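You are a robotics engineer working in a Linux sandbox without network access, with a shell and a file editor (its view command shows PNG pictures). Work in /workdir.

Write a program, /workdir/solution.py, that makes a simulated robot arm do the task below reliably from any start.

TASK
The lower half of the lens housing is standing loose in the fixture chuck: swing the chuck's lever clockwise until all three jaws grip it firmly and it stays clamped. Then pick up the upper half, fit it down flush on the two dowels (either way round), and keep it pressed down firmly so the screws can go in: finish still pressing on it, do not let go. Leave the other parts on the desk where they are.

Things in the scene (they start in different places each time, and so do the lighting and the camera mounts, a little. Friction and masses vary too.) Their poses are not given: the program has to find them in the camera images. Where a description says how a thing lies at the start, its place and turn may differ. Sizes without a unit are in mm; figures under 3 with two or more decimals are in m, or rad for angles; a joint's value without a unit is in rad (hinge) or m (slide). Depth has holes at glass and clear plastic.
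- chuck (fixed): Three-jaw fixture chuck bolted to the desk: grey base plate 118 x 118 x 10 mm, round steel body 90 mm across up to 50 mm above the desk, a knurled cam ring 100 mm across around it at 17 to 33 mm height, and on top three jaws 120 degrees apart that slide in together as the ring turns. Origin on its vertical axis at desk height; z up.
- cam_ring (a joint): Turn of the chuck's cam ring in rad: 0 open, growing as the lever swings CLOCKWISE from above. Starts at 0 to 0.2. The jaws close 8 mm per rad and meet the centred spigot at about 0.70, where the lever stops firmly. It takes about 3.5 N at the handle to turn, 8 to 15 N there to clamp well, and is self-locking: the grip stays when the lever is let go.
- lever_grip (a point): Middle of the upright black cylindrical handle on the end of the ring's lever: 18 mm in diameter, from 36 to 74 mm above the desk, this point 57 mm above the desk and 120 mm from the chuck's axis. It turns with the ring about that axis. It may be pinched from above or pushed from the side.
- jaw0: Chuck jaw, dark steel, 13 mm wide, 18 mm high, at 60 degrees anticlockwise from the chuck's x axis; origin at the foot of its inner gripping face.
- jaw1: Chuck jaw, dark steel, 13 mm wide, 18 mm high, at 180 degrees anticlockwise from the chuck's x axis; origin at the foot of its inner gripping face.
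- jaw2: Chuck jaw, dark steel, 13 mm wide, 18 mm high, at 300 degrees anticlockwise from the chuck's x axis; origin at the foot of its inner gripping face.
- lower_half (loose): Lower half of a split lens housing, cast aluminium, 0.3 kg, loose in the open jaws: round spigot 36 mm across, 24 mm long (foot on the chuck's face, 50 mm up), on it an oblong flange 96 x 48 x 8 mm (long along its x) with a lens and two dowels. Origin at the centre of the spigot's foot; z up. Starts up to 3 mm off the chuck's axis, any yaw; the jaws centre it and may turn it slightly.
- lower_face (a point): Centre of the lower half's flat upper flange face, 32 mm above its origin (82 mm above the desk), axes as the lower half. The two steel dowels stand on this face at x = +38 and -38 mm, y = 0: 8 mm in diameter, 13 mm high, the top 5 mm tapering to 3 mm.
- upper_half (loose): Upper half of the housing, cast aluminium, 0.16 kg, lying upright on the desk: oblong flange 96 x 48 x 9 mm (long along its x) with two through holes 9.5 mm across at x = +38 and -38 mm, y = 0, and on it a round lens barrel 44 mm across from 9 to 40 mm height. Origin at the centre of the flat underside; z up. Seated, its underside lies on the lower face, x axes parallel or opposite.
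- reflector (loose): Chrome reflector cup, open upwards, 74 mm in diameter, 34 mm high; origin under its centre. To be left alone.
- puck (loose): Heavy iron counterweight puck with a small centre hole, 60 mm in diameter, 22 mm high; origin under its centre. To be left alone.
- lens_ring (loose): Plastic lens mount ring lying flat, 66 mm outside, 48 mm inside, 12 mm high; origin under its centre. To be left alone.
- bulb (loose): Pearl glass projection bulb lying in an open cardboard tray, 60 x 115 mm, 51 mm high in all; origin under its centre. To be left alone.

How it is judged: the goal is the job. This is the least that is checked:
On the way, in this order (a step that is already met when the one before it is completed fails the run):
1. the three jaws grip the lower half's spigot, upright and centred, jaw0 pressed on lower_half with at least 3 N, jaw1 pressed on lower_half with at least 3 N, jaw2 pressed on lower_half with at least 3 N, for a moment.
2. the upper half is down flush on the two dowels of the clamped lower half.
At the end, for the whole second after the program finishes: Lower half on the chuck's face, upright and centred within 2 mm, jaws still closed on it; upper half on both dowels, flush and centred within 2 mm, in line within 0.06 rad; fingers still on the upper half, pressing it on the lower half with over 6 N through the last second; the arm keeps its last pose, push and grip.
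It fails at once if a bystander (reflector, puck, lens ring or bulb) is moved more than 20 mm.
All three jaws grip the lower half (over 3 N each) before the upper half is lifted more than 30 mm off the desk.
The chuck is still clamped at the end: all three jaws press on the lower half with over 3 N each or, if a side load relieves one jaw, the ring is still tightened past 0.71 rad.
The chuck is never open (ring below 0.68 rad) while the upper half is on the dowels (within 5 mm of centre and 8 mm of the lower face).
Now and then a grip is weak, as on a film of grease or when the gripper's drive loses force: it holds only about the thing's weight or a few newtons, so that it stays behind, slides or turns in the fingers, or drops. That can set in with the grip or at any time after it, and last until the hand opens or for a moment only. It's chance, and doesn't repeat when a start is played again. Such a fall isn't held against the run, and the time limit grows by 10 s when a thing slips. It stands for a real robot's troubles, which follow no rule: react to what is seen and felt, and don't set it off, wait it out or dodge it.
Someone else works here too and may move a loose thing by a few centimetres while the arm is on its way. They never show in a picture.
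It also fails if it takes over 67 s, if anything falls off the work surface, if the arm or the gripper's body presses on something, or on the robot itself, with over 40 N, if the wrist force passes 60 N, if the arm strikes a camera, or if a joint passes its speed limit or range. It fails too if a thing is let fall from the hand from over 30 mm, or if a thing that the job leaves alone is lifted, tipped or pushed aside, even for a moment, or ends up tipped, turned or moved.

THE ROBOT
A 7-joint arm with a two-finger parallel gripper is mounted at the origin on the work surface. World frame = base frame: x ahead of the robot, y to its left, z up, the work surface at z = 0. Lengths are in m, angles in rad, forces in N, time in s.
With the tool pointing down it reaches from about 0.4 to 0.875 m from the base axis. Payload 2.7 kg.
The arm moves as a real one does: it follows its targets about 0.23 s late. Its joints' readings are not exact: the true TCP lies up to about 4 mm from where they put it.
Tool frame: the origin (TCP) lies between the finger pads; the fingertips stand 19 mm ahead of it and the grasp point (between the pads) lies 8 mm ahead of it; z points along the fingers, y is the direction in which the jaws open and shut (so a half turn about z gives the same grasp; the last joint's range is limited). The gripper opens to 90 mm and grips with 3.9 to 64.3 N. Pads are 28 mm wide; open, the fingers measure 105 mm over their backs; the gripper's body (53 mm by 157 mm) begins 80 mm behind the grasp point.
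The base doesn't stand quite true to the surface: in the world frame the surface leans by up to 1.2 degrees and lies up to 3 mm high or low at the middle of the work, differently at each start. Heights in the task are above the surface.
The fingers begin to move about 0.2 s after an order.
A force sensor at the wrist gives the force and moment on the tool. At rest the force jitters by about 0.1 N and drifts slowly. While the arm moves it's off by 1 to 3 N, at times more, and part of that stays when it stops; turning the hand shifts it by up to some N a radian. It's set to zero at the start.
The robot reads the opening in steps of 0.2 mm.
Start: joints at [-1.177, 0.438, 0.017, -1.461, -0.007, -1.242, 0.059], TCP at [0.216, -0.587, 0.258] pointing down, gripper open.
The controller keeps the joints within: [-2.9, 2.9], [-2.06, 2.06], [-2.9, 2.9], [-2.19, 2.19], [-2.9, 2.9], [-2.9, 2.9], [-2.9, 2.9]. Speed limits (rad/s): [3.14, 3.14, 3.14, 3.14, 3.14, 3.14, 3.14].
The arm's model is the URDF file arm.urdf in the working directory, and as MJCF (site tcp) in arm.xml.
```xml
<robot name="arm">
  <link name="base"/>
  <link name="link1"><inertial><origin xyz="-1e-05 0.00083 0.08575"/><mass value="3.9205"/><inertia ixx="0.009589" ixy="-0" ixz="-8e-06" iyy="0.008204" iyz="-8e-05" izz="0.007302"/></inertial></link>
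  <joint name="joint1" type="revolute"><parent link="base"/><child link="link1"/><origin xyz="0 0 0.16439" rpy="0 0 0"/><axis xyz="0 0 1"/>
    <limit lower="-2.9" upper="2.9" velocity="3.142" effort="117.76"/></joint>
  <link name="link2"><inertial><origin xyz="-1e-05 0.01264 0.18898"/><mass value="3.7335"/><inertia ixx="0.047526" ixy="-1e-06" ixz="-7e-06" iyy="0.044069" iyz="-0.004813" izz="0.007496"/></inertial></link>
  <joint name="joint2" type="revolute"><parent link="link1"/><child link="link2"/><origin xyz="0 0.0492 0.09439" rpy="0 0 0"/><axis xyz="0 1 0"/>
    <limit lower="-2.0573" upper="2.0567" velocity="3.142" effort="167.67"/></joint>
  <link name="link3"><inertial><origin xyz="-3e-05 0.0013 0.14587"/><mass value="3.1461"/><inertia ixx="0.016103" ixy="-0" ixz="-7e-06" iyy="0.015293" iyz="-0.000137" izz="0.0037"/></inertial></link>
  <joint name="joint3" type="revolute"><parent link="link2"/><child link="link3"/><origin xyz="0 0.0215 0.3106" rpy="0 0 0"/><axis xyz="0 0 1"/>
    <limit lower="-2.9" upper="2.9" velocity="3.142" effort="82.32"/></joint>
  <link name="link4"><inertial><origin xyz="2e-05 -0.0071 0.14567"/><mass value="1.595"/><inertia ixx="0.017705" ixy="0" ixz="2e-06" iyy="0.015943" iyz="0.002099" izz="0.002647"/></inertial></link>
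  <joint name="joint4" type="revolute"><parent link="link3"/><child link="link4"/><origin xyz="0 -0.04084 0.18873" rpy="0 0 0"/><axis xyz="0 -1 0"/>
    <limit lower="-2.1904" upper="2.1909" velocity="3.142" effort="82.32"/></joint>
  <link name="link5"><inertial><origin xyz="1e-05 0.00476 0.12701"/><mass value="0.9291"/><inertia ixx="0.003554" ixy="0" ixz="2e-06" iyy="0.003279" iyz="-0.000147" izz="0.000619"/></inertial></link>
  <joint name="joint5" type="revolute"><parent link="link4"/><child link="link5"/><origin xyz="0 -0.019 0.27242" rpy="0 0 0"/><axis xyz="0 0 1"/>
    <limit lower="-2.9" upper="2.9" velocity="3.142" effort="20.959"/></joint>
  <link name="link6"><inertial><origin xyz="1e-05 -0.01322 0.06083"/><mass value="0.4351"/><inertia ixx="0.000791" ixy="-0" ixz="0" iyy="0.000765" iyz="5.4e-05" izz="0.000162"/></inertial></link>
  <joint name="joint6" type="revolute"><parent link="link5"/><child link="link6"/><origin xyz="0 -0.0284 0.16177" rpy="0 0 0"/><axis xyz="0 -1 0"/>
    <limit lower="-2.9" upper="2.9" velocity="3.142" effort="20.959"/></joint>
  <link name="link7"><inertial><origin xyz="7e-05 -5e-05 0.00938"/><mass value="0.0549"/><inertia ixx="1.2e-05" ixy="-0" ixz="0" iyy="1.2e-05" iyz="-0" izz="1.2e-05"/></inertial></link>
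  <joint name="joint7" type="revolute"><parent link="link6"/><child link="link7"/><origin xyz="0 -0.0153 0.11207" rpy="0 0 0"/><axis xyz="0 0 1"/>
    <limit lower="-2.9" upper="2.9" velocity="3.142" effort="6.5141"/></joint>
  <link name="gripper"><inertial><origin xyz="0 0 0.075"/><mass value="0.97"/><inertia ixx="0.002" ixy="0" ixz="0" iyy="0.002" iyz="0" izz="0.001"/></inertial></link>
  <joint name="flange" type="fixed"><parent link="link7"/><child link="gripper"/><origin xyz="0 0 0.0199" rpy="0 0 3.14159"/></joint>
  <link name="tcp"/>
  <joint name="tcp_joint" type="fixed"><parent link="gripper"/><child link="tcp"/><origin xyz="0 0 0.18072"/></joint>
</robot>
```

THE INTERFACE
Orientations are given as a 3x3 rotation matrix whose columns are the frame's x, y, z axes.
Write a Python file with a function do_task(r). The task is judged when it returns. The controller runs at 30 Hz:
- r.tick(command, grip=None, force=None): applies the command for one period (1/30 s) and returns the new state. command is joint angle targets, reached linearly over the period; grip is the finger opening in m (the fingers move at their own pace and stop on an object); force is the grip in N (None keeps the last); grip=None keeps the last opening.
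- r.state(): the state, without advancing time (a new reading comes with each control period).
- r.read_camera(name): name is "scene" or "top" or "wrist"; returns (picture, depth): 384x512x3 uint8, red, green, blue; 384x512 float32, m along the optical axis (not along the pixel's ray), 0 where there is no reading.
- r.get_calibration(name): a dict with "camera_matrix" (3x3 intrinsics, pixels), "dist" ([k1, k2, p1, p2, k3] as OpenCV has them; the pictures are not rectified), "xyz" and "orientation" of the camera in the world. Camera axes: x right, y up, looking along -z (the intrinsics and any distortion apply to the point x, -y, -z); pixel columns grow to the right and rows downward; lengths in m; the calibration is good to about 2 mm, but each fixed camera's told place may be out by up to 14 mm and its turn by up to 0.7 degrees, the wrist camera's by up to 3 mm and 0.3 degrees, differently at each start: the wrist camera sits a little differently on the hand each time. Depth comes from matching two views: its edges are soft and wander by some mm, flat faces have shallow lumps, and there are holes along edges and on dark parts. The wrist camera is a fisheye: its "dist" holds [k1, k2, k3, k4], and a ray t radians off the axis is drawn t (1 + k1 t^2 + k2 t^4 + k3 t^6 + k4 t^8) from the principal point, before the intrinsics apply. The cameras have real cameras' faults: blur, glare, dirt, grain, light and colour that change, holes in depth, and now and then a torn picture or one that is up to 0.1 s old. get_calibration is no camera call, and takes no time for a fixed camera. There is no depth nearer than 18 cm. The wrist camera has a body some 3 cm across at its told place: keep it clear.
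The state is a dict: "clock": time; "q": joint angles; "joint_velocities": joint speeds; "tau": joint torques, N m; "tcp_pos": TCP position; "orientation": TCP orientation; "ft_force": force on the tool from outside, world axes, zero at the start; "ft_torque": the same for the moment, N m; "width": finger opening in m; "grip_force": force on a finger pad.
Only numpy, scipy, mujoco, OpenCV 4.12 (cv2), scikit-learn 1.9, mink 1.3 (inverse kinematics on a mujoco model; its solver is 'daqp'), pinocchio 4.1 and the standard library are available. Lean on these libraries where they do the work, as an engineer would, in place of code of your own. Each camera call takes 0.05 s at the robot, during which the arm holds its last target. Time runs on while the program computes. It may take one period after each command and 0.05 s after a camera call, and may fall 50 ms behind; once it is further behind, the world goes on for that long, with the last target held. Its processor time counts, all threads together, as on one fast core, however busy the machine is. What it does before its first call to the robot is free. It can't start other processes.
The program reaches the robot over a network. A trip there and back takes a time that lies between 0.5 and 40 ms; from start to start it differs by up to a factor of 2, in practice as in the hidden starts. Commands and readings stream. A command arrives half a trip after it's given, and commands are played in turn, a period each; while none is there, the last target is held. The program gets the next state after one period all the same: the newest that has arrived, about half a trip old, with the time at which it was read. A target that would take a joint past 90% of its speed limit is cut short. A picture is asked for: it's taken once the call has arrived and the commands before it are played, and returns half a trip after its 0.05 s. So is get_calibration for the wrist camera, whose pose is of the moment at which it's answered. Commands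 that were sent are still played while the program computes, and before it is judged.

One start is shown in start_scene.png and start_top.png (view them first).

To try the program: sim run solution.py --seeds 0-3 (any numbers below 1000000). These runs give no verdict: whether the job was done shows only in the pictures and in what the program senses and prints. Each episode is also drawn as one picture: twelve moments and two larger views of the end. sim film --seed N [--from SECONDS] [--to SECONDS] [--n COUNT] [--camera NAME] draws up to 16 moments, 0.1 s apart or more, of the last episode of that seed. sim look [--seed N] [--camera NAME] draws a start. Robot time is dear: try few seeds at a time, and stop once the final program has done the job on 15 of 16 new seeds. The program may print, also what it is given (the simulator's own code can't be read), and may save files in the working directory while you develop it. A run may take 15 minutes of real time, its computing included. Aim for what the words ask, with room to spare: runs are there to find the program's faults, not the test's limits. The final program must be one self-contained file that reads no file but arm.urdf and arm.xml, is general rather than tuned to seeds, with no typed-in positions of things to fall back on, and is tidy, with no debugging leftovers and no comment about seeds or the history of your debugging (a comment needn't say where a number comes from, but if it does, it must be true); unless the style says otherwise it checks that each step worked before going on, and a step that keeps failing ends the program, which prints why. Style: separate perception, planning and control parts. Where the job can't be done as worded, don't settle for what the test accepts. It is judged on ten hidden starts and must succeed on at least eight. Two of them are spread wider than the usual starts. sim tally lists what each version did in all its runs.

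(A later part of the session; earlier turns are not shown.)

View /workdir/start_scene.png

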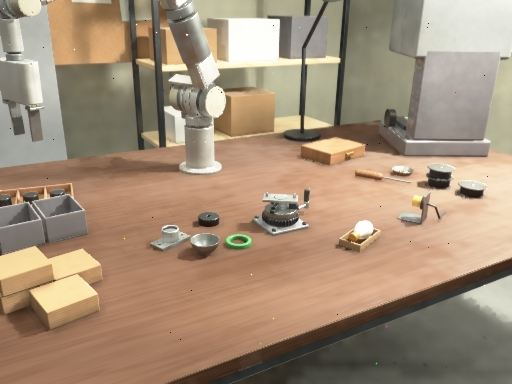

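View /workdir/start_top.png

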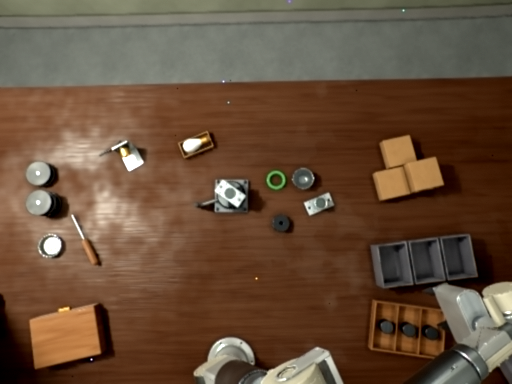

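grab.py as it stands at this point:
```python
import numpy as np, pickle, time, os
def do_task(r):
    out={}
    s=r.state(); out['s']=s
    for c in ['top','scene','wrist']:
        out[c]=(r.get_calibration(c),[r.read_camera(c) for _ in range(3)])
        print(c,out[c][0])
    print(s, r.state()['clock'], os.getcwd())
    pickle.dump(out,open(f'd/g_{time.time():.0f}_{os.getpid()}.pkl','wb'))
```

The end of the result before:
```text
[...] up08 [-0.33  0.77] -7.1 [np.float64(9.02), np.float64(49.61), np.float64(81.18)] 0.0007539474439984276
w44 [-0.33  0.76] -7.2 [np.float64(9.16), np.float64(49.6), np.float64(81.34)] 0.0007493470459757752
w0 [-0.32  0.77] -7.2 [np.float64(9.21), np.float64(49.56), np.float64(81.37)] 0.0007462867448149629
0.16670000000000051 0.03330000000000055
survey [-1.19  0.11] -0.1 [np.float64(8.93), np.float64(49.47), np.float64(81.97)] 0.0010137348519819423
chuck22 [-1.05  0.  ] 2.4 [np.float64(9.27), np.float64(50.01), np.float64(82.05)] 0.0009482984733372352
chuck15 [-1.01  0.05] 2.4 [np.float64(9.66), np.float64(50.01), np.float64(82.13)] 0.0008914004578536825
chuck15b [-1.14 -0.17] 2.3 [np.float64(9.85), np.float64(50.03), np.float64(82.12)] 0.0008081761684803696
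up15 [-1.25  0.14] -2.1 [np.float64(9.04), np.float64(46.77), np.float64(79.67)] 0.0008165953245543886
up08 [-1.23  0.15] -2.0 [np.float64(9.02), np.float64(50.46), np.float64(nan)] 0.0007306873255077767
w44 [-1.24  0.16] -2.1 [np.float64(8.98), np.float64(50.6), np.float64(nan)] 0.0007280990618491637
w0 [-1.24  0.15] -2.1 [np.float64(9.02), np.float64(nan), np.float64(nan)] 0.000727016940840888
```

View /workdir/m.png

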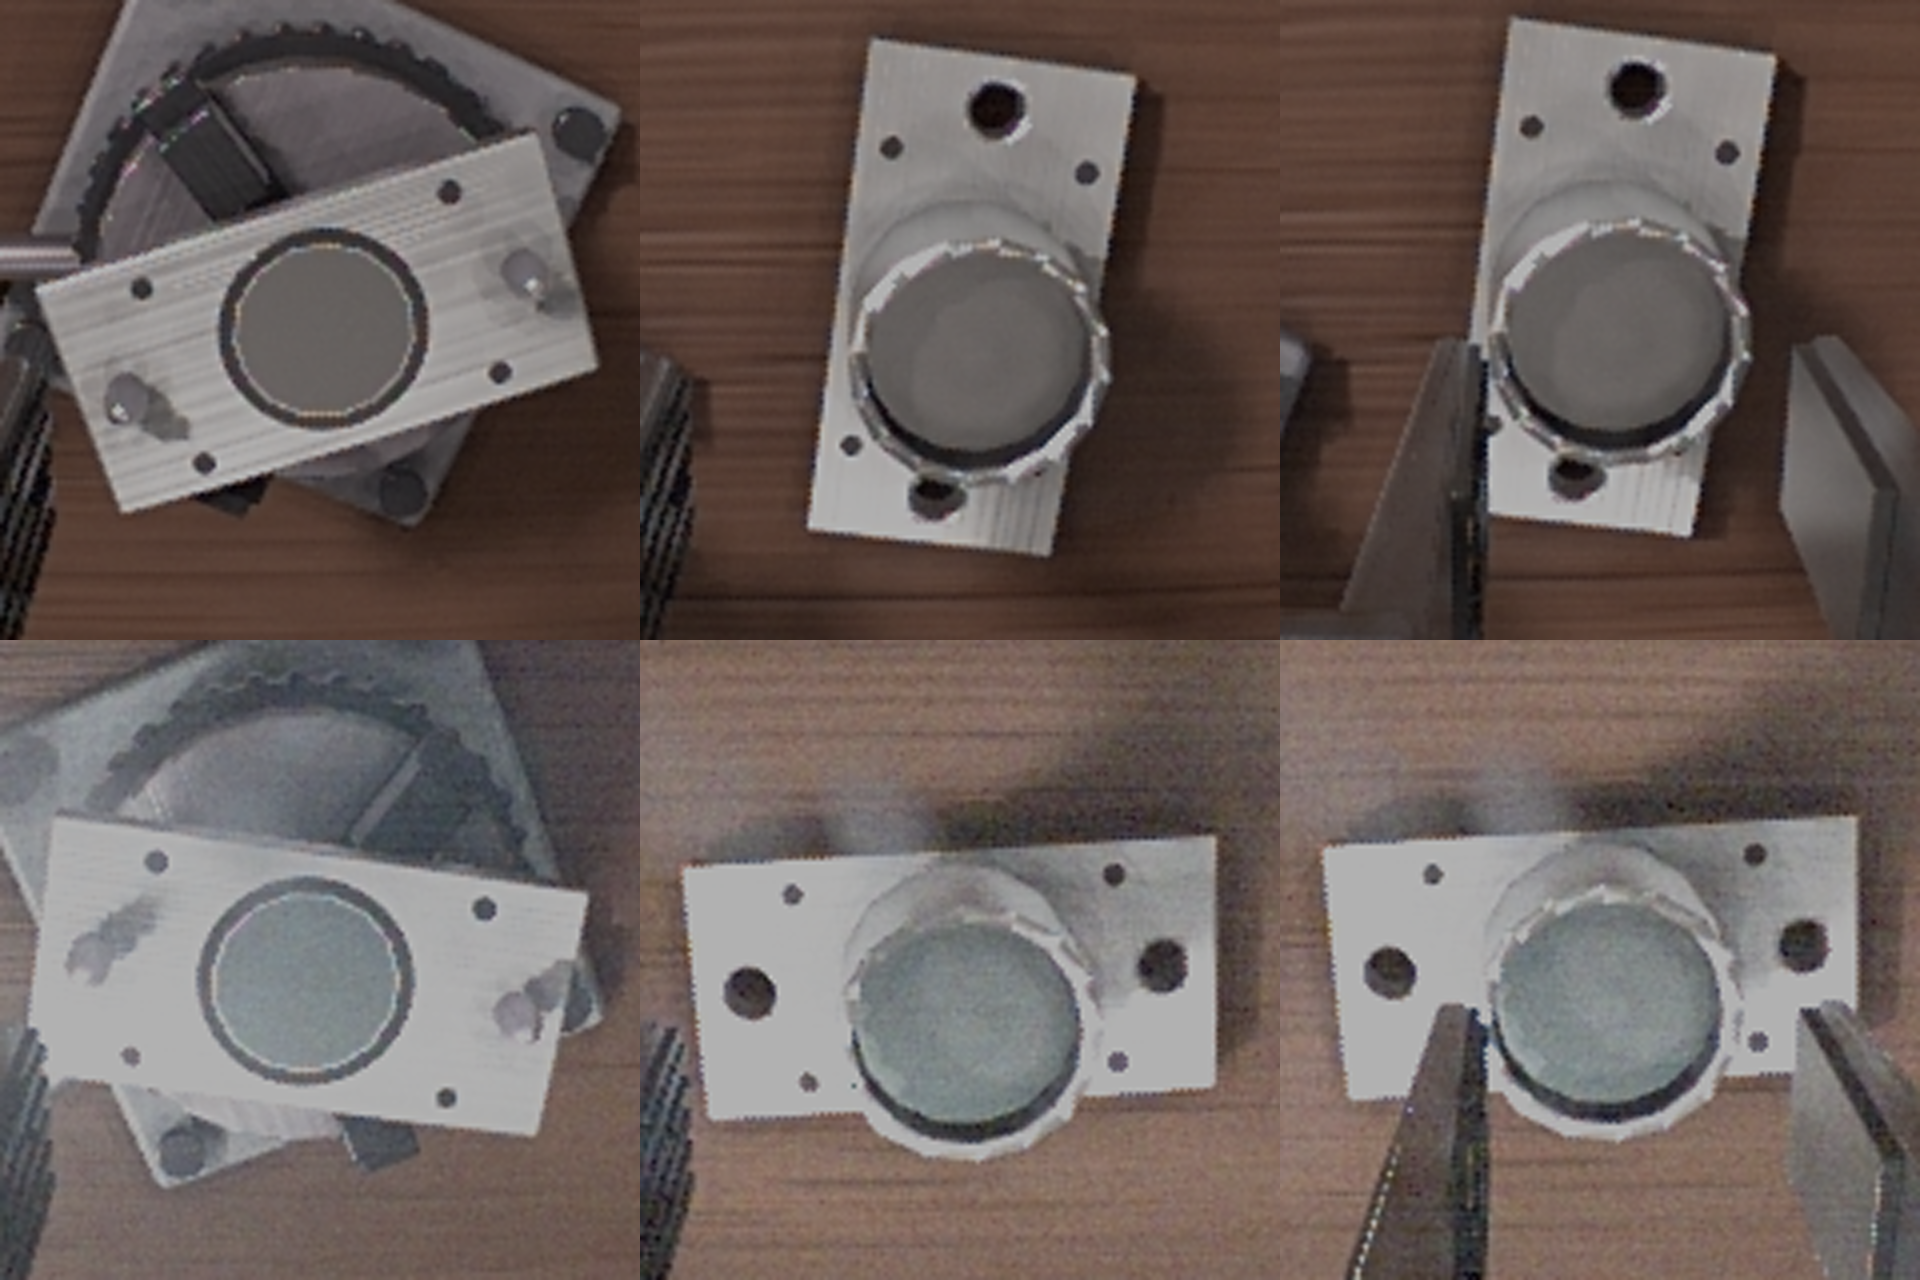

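```bash
cd /workdir; cat > grab.py <<'E'
import pickle, time, os
def do_task(r):
    pickle.dump((r.get_calibration('top'),[r.read_camera('top') for _ in range(3)]),open(f'd/t_{time.time():.2f}_{os.getpid()}.pkl','wb'))
E
sim run grab.py --seeds 10-21 | tail -1
cat > p_head.py <<'E'
"""Clamp the lower half of a lens housing in a chuck, fit the upper half on it and keep it pressed down.

Parts: perception (pictures to poses), planning (poses to hand targets), control (hand targets to
joint commands, guarded by the wrist force) and the task, which strings them together.
Lengths are in m, angles in rad, forces in N. A pose is a 4x4 matrix.
"""
from dataclasses import dataclass

import cv2
import mink
import mujoco
import numpy as np
from scipy.spatial.transform import Rotation

cv2.setNumThreads(1)

# The parts
FLANGE_HALF = np.array([0.048, 0.024])
DOWEL_X = 0.038
DOWEL_HEIGHT = 0.013
HOLE_RADIUS = 0.00475
SCREW_HOLE = np.array([0.030, 0.017])
SCREW_RADIUS = 0.002
LENS_RING_RADIUS = 0.018
LOWER_FACE_HEIGHT = 0.082
UPPER_THICKNESS = 0.009
BARREL_RADIUS = 0.022
BARREL_HEIGHT = 0.031  # above the flange
CHUCK_RADIUS = 0.045
CHUCK_HEIGHT = 0.050
LEVER_RADIUS = 0.120
HANDLE_RADIUS = 0.009
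HANDLE_TOP = 0.074

# The robot
DT = 1 / 30
TIP = 0.019  # fingertips ahead of the TCP
PAD_HALF_WIDTH = 0.014
UP = np.array([0.0, 0.0, 1.0])


class StepFailed(Exception):
    """A step did not work; the message says why."""


def wrap(angle, period=2 * np.pi):
    return (angle + period / 2) % period - period / 2


def heading(angle):
    return np.array([np.cos(angle), np.sin(angle), 0.0])


def bearing(vector):
    return np.arctan2(vector[1], vector[0])


def turn(rotvec):
    return Rotation.from_rotvec(rotvec).as_matrix()


def pose(rotation, position):
    result = np.eye(4)
    result[:3, :3], result[:3, 3] = rotation, position
    return result


def apply(transform, points):
    return points @ transform[:3, :3].T + transform[:3, 3]


def angle_between(a, b):
    return np.arccos(np.clip(a @ b, -1, 1))


E
cat > p_perc.py <<'E'
# ---------------------------------------------------------------- perception

class Lens:
    """A camera's intrinsics: pixels to rays and, for the fisheye, points to pixels."""

    def __init__(self, calibration, fisheye):
        self.matrix = np.asarray(calibration["camera_matrix"], float)
        self.dist = np.asarray(calibration["dist"], float)
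        pixels = np.dstack(np.meshgrid(np.arange(512.0), np.arange(384.0))).reshape(-1, 1, 2)
        undistort = cv2.fisheye.undistortPoints if fisheye else cv2.undistortPoints
        flat = undistort(pixels, self.matrix, self.dist).reshape(384, 512, 2)
        self.rays = np.dstack([flat[..., 0], -flat[..., 1], -np.ones((384, 512))])

    def project_fisheye(self, points):
        x, y, z = points[..., 0], -points[..., 1], -points[..., 2]
        radius = np.hypot(x, y) + 1e-12
        t = np.arctan2(radius, z)
        scale = t * np.polyval([*self.dist[::-1], 1.0], t * t) / radius
        return (self.matrix[0, 0] * scale * x + self.matrix[0, 2],
                self.matrix[1, 1] * scale * y + self.matrix[1, 2])


class View:
    """A picture with its depth and the camera's pose."""

    def __init__(self, lens, camera, picture, depth):
        self.lens, self.camera, self.picture, self.depth = lens, camera, picture, depth
        self.eye = camera[:3, 3]
        self.points = apply(camera, lens.rays[depth > 0] * depth[depth > 0, None])
        self.grey = cv2.GaussianBlur(picture.astype(np.float32) @ np.float32([0.1, 0.5, 0.4]), (0, 0), 0.7)

    def brightness_at(self, points):
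        """Grey values of the wrist picture at an (n, m, 3) array of points; NaN outside it."""
        u, v = self.lens.project_fisheye((points - self.eye) @ self.camera[:3, :3])
        return cv2.remap(self.grey, u.astype(np.float32), v.astype(np.float32), cv2.INTER_LINEAR,
                         borderValue=np.nan)


class Desk:
    """The plane of the work surface as one view shows it."""

    def __init__(self, view):
        points = view.points[::11]
        points = points[(np.abs(points[:, 2]) < 0.05) & (np.hypot(points[:, 0], points[:, 1]) < 1.0)]
        if len(points) < 300:
            raise StepFailed("the desk is not in view")
        design = np.c_[points[:, :2], np.ones(len(points))]
        inliers = np.ones(len(points), bool)
        for _ in range(6):
            self.plane = np.linalg.lstsq(design[inliers], points[inliers, 2], rcond=None)[0]
            error = np.abs(points[:, 2] - design @ self.plane)
            inliers = error < 3 * np.median(error)
        self.normal = np.array([-self.plane[0], -self.plane[1], 1.0])
        self.normal /= np.linalg.norm(self.normal)

    def height_of(self, points):
        return points[..., 2] - points[..., :2] @ self.plane[:2] - self.plane[2]

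    def point(self, xy, height):
        return np.array([xy[0], xy[1], xy[:2] @ self.plane[:2] + self.plane[2] + height])

    def level_pose(self, xy, height, yaw):
        y_axis = np.cross(self.normal, heading(yaw))
        y_axis /= np.linalg.norm(y_axis)
        return pose(np.c_[np.cross(y_axis, self.normal), y_axis, self.normal], self.point(xy, height))


class Grid:
    """A square map of the desk seen straight from above, and pattern search in it."""

    def __init__(self, centre, half_size, cell):
        self.cell, self.size = cell, int(2 * half_size / cell)
        self.corner = np.asarray(centre[:2]) - half_size

    def mean_of(self, points, values):
        """The mean of the values that fall in each cell; NaN where there are none."""
        index = np.round((points[:, :2] - self.corner) / self.cell).astype(int)
        inside = ((index >= 0) & (index < self.size)).all(axis=1)
        flat = index[inside] @ [self.size, 1]
        count = np.bincount(flat, minlength=self.size ** 2)
        total = np.bincount(flat, values[inside], self.size ** 2)
        return np.where(count > 0, total / np.maximum(count, 1), np.nan).reshape(self.size, self.size)

    def search(self, layers, pattern, yaws, count):
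        """The best separate places as (score, xy, yaw).

        Each layer is a map of evidence from -1 to 1. pattern(x, y) gives, per layer, the region of
        the thing's own frame in which that evidence is expected. The score is the mean over regions.
        """
        reach = int(0.075 / self.cell)
        x, y = np.mgrid[-reach:reach + 1, -reach:reach + 1] * self.cell
        scores = np.zeros((len(yaws), self.size, self.size), np.float32)
        for score, yaw in zip(scores, yaws):
            c, s = np.cos(yaw), np.sin(yaw)
            for layer, region in zip(layers, pattern(c * x + s * y, c * y - s * x)):
                kernel = np.float32(region / (region.sum() * len(layers)))
                score += cv2.filter2D(np.float32(layer), -1, kernel, borderType=cv2.BORDER_CONSTANT)
        best, found = scores.max(axis=0), []
        for _ in range(count):
            i, j = np.unravel_index(best.argmax(), best.shape)
            found.append((best[i, j], self.corner + self.cell * np.array([i, j]), yaws[scores[:, i, j].argmax()]))
            cv2.circle(best, (int(j), int(i)), reach, -1, -1)
        return found


def band(heights, low, high):
    """Evidence for a height: 1 inside the band, -1 outside, 0 where nothing was seen."""
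    return np.where(np.isnan(heights), 0, np.where((heights > low) & (heights < high), 1, -1))


def outside_flange(x, y):
    """Distance outside the flange's outline (negative inside)."""
    return np.maximum(np.abs(x) - FLANGE_HALF[0], np.abs(y) - FLANGE_HALF[1])


def half_turn(count):
    return np.arange(count) * np.pi / count


def find_chuck(view, desk, grid, tolerance, count=1):
    """Places that look like the lower half's flange on the chuck's body."""
    heights = grid.mean_of(view.points, desk.height_of(view.points))

    def pattern(x, y):
        radius, out = np.hypot(x, y), outside_flange(x, y)
        return [(out < 0) & (radius > LENS_RING_RADIUS), (out > 0.002) & (radius < CHUCK_RADIUS),
                (radius > 0.062) & (radius < 0.075)]

    layers = [band(heights, LOWER_FACE_HEIGHT - tolerance, LOWER_FACE_HEIGHT + tolerance),
              band(heights, CHUCK_HEIGHT - tolerance, LOWER_FACE_HEIGHT - tolerance),
              band(heights, -tolerance, 0.015 + tolerance)]
    return grid.search(layers, pattern, half_turn(18), count)


def find_lever(view, desk, axis):
    """The lever's direction from the chuck's axis: where most stands along its bar and handle."""
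    offset = view.points[:, :2] - axis[:2]
    radius, height = np.hypot(*offset.T), desk.height_of(view.points)
    bar = (radius > 0.065) & (radius < LEVER_RADIUS) & (height > 0.014) & (height < 0.04)
    handle = (np.abs(radius - LEVER_RADIUS) < 0.016) & (height > 0.045) & (height < HANDLE_TOP + 0.012)
    angles = np.radians(np.arange(360))

    def votes(chosen, half_width):
        apart = np.abs(wrap(np.arctan2(offset[chosen, 1], offset[chosen, 0]) - angles[:, None]))
        return np.maximum(1 - apart * radius[chosen] / half_width, 0).sum(axis=1)

    # A thin thing has many votes in its own direction and few beside it.
    score = sum(votes(part, 0.014) * 3 - votes(part, 0.030) for part in (bar, handle))
    return angles[score.argmax()]


def find_handle(view, desk, axis):
    """The centre of the lever handle's top."""
    guess = axis + LEVER_RADIUS * heading(find_lever(view, desk, axis))
    top = view.points[np.abs(desk.height_of(view.points) - HANDLE_TOP) < 0.007]
    top = top[np.linalg.norm(top[:, :2] - guess[:2], axis=1) < 0.022]
    if len(top) < 25:
        raise StepFailed("the lever's handle is not in view")
    centre = np.percentile(top[:, :2], [5, 95], axis=0).mean(axis=0)
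    if abs(np.linalg.norm(centre - axis[:2]) - LEVER_RADIUS) > 0.009:
        raise StepFailed("the handle is not at the end of the lever")
    return desk.point(centre, HANDLE_TOP)


def find_upper_from_afar(view, desk, grid, count):
    """Places that look like the upper half: a low pale oblong round a lens that gives no depth."""
    rays = view.lens.rays.reshape(-1, 3) @ view.camera[:3, :3].T

    def flat_map(image, height):
        distance = (desk.point(view.eye, height) - view.eye) @ desk.normal / (rays @ desk.normal)
        return grid.mean_of(view.eye + rays * distance[:, None], image.ravel())

    blue = np.log(view.picture[..., 2] + 10.0)
    background = np.log(cv2.medianBlur(np.ascontiguousarray(view.picture[..., 2]), 51) + 10.0)
    pale = np.nan_to_num(flat_map(np.clip(4 * (blue - background) - 1, -1, 1), UPPER_THICKNESS))
    glass = np.nan_to_num(flat_map(2.0 * (view.depth == 0) - 1, UPPER_THICKNESS + BARREL_HEIGHT))
    low = band(grid.mean_of(view.points, desk.height_of(view.points)), -0.012, 0.02)

    def pattern(x, y):
        radius, out = np.hypot(x, y), outside_flange(x, y)
        ears, around = (out < -0.002) & (radius > BARREL_RADIUS + 0.004), (out > 0.004) & (out < 0.016)
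        return [ears, around, radius < 0.016, ears | around]

    return grid.search([pale, -pale, glass, low], pattern, half_turn(12), count)


def find_upper(view, desk, grid, base=0.0):
    """The place that looks most like the upper half, standing upright at height `base`."""
    heights = grid.mean_of(view.points, desk.height_of(view.points)) - base

    def pattern(x, y):
        radius, out = np.hypot(x, y), outside_flange(x, y)
        return [(out < 0) & (radius > BARREL_RADIUS + 0.003), np.abs(radius - BARREL_RADIUS + 0.001) < 0.0025,
                (out > 0.002) & (out < 0.010)]

    layers = [band(heights, 0.005, 0.014), band(heights, 0.018, 0.046), band(heights, -1, 0.005)]
    return grid.search(layers, pattern, half_turn(18), 1)[0]


def face_edges(discs):
    """Points on a flange's top face where it gives way to something darker, and the directions in which it does.

    These are its outline, its four screw holes and the given dark (x, y, radius) discs.
    """
    points, normals = [], []
    for axis in (0, 1):
        for sign in (-1, 1):
            for along in np.arange(-FLANGE_HALF[1 - axis] + 0.003, FLANGE_HALF[1 - axis] - 0.002, 0.002):
                point, normal = np.zeros(3), np.zeros(3)
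                point[axis], point[1 - axis], normal[axis] = sign * FLANGE_HALF[axis], along, sign
                points.append(point)
                normals.append(normal)
    screws = [(sx * SCREW_HOLE[0], sy * SCREW_HOLE[1], SCREW_RADIUS) for sx in (-1, 1) for sy in (-1, 1)]
    for x, y, radius in screws + discs:
        for angle in np.linspace(0, 2 * np.pi, 2 * int(np.pi * radius / 0.0015), endpoint=False):
            points.append([x, y, 0] + radius * heading(angle))
            normals.append(-heading(angle))
    return np.array(points), np.array(normals)


@dataclass
class Face:
    """What a flange's top face looks like. Its frame is at its centre, x along it, z up."""
    points: np.ndarray
    normals: np.ndarray
    barrel: bool


LOWER_FACE = Face(*face_edges([(0, 0, LENS_RING_RADIUS)]), barrel=False)
UPPER_FACE = Face(*face_edges([(x, 0, HOLE_RADIUS) for x in (-DOWEL_X, DOWEL_X)]), barrel=True)


def visible_edges(view, face, frame, hand):
    """The face's edge points that neither its barrel nor the fingers hide. hand is (pose, opening)."""
    world = apply(frame, face.points)
    sight = world[:, None] + np.linspace(0, 0.55, 40)[:, None] * (view.eye - world)[:, None]
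    x, y, z = np.moveaxis(apply(np.linalg.inv(hand[0]), sight), -1, 0)
    beyond_pad = np.abs(y) - hand[1] / 2
    hidden = ((np.abs(x) < PAD_HALF_WIDTH + 0.003) & (z < TIP + 0.002)
              & (beyond_pad > -0.003) & (beyond_pad < 0.009 + 0.15 * (TIP - z)))
    if face.barrel:
        x, y, z = np.moveaxis(apply(np.linalg.inv(frame), sight), -1, 0)
        hidden |= (np.hypot(x, y) < BARREL_RADIUS + 0.003) & (z < BARREL_HEIGHT + 0.002)
    shown = ~hidden.any(axis=1)
    return face.points[shown], face.normals[shown]


def snap_to_edges(view, face, frame, hand, shift, swing):
    """The best match to the picture among poses slid and turned in the face's plane."""
    points, normals = visible_edges(view, face, frame, hand)
    cell, reach = 0.0008, 100
    x, y = np.mgrid[-reach:reach + 1, -reach:reach + 1] * cell
    flat = cv2.GaussianBlur(view.brightness_at(apply(frame, np.dstack([x, y, 0 * x]))), (0, 0), 1.0)
    slope = np.nan_to_num(np.dstack(np.gradient(flat)))
    slope /= np.linalg.norm(slope, axis=2, keepdims=True) + 4.0
    steps = int(shift / cell)
    best = (-np.inf, None)
    for yaw in np.arange(-swing, swing + 0.01, 0.025):
        spin = turn(yaw * UP)
        corners = np.round((points @ spin.T)[:, :2] / cell).astype(int) + reach - steps
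        score = -sum(slope[i:i + 2 * steps + 1, j:j + 2 * steps + 1] @ normal
                     for (i, j), normal in zip(corners, (normals @ spin.T)[:, :2]))
        if np.max(score) > best[0]:
            offset = (np.array(np.unravel_index(score.argmax(), score.shape)) - steps) * cell
            best = (score.max(), pose(spin, [*offset, 0]))
    return frame @ best[1]


def edge_offsets(view, frame, points, normals, reach):
    """How far along its normal each point's light-to-dark edge lies, and whether it has one."""
    step = 0.0002
    offsets = np.arange(-reach, reach + step / 2, step)
    profile = view.brightness_at(apply(frame, points[:, None] + offsets[:, None] * normals[:, None]))
    drop = np.nan_to_num(profile[:, :-4] - profile[:, 4:])
    peak = drop.argmax(axis=1)
    strength = drop.max(axis=1)
    found = (strength > 5) & (peak > 0) & (peak < drop.shape[1] - 1)
    weight = np.maximum(drop - 0.7 * strength[:, None], 0) * (np.abs(np.arange(drop.shape[1]) - peak[:, None]) < 5)
    return weight @ offsets[2:-2] / (weight.sum(axis=1) + 1e-9), found


def fit_face(view, face, frame, hand, tilt_doubt=0.002):
    """Refine a face's pose on its edges in the picture and on the depth across it.

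    Returns the pose and the share of its visible edge points that the picture confirms.
    """
    normal = frame[:3, 2]
    near = view.points[np.linalg.norm(view.points - frame[:3, 3], axis=1) < 0.07]
    points, normals = visible_edges(view, face, frame, hand)
    if len(points) < 40:
        return frame, 0.0
    tangents = np.cross(UP, normals)
    for reach in (0.003, 0.002, 0.002, 0.0014, 0.0014, 0.0014):
        inverse = np.linalg.inv(frame)
        # Edges: a model point belongs in the plane through the eye and the edge that is seen.
        offset, found = edge_offsets(view, frame, points, normals, reach)
        across = np.cross(tangents, apply(inverse, view.eye) - points)
        across /= np.sum(across * normals, axis=1, keepdims=True)
        weight = found / np.sqrt(1 + (offset / (reach / 4)) ** 2) / 0.0003
        rows = [np.c_[across, np.cross(points, across), np.ones(len(points))] * weight[:, None]]
        errors = [offset * weight]
        # Depth: the plain parts of the face belong at z = 0.
        local = apply(inverse, near)
        x, y, z = local.T
        local = local[(outside_flange(x, y) < -0.004) & (np.hypot(x, y) > BARREL_RADIUS + 0.005)
                      & (np.hypot(np.abs(x) - DOWEL_X, y) > 0.009) & (np.abs(z) < 2 * reach)]
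        weight = 1 / np.sqrt((1 + (local[:, 2] / 0.001) ** 2) * max(len(local), 200) / 40) / 0.001
        zero = 0 * weight
        rows.append(np.c_[zero, zero, zero + 1, local[:, 1], -local[:, 0], zero, zero] * weight[:, None])
        errors.append(local[:, 2] * weight)
        # Priors: the tilt it came with, small steps, and little swelling of light into dark.
        stiffness = 1 / np.array([0.01, 0.01, 0.01, tilt_doubt, tilt_doubt, 0.2, 0.0003])
        rows.append(np.diag(stiffness))
        errors.append(stiffness * np.r_[0, 0, 0, np.cross(UP, inverse[:3, :3] @ normal)[:2], 0, 0])
        change = np.linalg.lstsq(np.vstack(rows), np.concatenate(errors), rcond=None)[0]
        frame = frame @ pose(turn(change[3:6]), change[:3])
    offset, found = edge_offsets(view, frame, points, normals, 0.0014)
    return frame, np.mean(found & (np.abs(offset - change[6]) < 0.0005))


E
cat > t1.py <<'E'
import pickle,glob,time
exec(open('p_head.py').read()+open('p_perc.py').read())
S=[]
for f in sorted(glob.glob('d/t_*')): c,fr=pickle.load(open(f,'rb')); S.append((c,fr[0]))
for f in sorted(glob.glob('d/g_*')): c,fr=pickle.load(open(f,'rb'))['top']; S.append((c,fr[0]))
for f in sorted(glob.glob('d/e_*')): S.append(pickle.load(open(f,'rb'))['top'])
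L=Lens(S[0][0],False); I=[]
for c,(im,d) in S:
    t=time.time(); v=View(L,pose(c['orientation'],c['xyz']),im,d); dk=Desk(v); g=Grid([.55,0],.6,.005)
    ch=find_chuck(v,dk,g,.012,3); lv=find_lever(v,dk,ch[0][1]); up=find_upper_from_afar(v,dk,g,3)
    print([round(float(x[0]),2) for x in ch],ch[0][1].round(2),round(lv,2),[round(float(x[0]),2) for x in up],up[0][1].round(2),round(time.time()-t,2))
    im=im[...,::-1].copy()
    def px(p): q=(p-v.eye)@v.camera[:3,:3]; return (int(255.5+341*q[0]/-q[2]),int(191.5+341*q[1]/q[2]))
    cv2.line(im,px(dk.point(ch[0][1],.07)),px(dk.point(ch[0][1],.07)+.12*heading(lv)),(0,0,255)); cv2.circle(im,px(dk.point(up[0][1],.01)),18,(0,255,0))
    I.append(im[80:300,50:450])
cv2.imwrite('m.png',np.vstack([np.hstack(I[i:i+4]) for i in range(0,16,4)]))
E
OMP_NUM_THREADS=1 python t1.py
```

View /workdir/m.png

```text
12 run
[0.81, 0.16, 0.11] [0.48 0.16] 1.57 [0.95, 0.28, 0.26] [ 0.39 -0.25] 0.59
[0.8, 0.17, 0.11] [0.6  0.15] 1.94 [0.93, 0.3, 0.28] [ 0.53 -0.24] 0.59
[0.85, 0.16, 0.12] [0.49 0.04] 1.99 [0.86, 0.31, 0.31] [ 0.62 -0.19] 0.6
[0.89, 0.16, 0.13] [0.52 0.01] 1.62 [0.93, 0.31, 0.28] [ 0.63 -0.34] 0.56
[0.81, 0.16, 0.1] [0.6  0.03] 1.8 [0.93, 0.32, 0.27] [ 0.56 -0.1 ] 0.57
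[0.87, 0.14, 0.1] [ 0.51 -0.03] 2.27 [0.96, 0.28, 0.28] [ 0.39 -0.22] 0.59
[0.81, 0.17, 0.14] [0.46 0.08] 1.99 [0.91, 0.29, 0.28] [ 0.56 -0.41] 0.56
[0.8, 0.19, 0.13] [ 0.45 -0.02] 1.54 [0.91, 0.32, 0.3] [ 0.55 -0.25] 0.54
[0.82, 0.21, 0.16] [0.54 0.02] 1.59 [0.91, 0.29, 0.28] [ 0.58 -0.34] 0.57
[0.76, 0.15, 0.12] [0.54 0.12] 1.73 [0.92, 0.31, 0.3] [ 0.55 -0.18] 0.55
[0.84, 0.15, 0.11] [0.47 0.1 ] 1.76 [0.92, 0.36, 0.27] [ 0.57 -0.13] 0.54
[0.82, 0.16, 0.14] [ 0.7  -0.05] 1.59 [0.95, 0.28, 0.27] [ 0.57 -0.17] 0.59
[0.77, 0.16, 0.12] [0.64 0.13] 2.11 [0.87, 0.31, 0.27] [ 0.68 -0.12] 0.58
[0.86, 0.17, 0.17] [ 0.61 -0.01] 1.61 [0.87, 0.32, 0.28] [ 0.4  -0.39] 0.59
[0.77, 0.17, 0.11] [0.65 0.01] 1.59 [0.88, 0.36, 0.33] [ 0.68 -0.12] 0.57
[0.88, 0.16, 0.15] [0.47 0.12] 2.22 [0.92, 0.29, 0.28] [ 0.63 -0.24] 0.53
```

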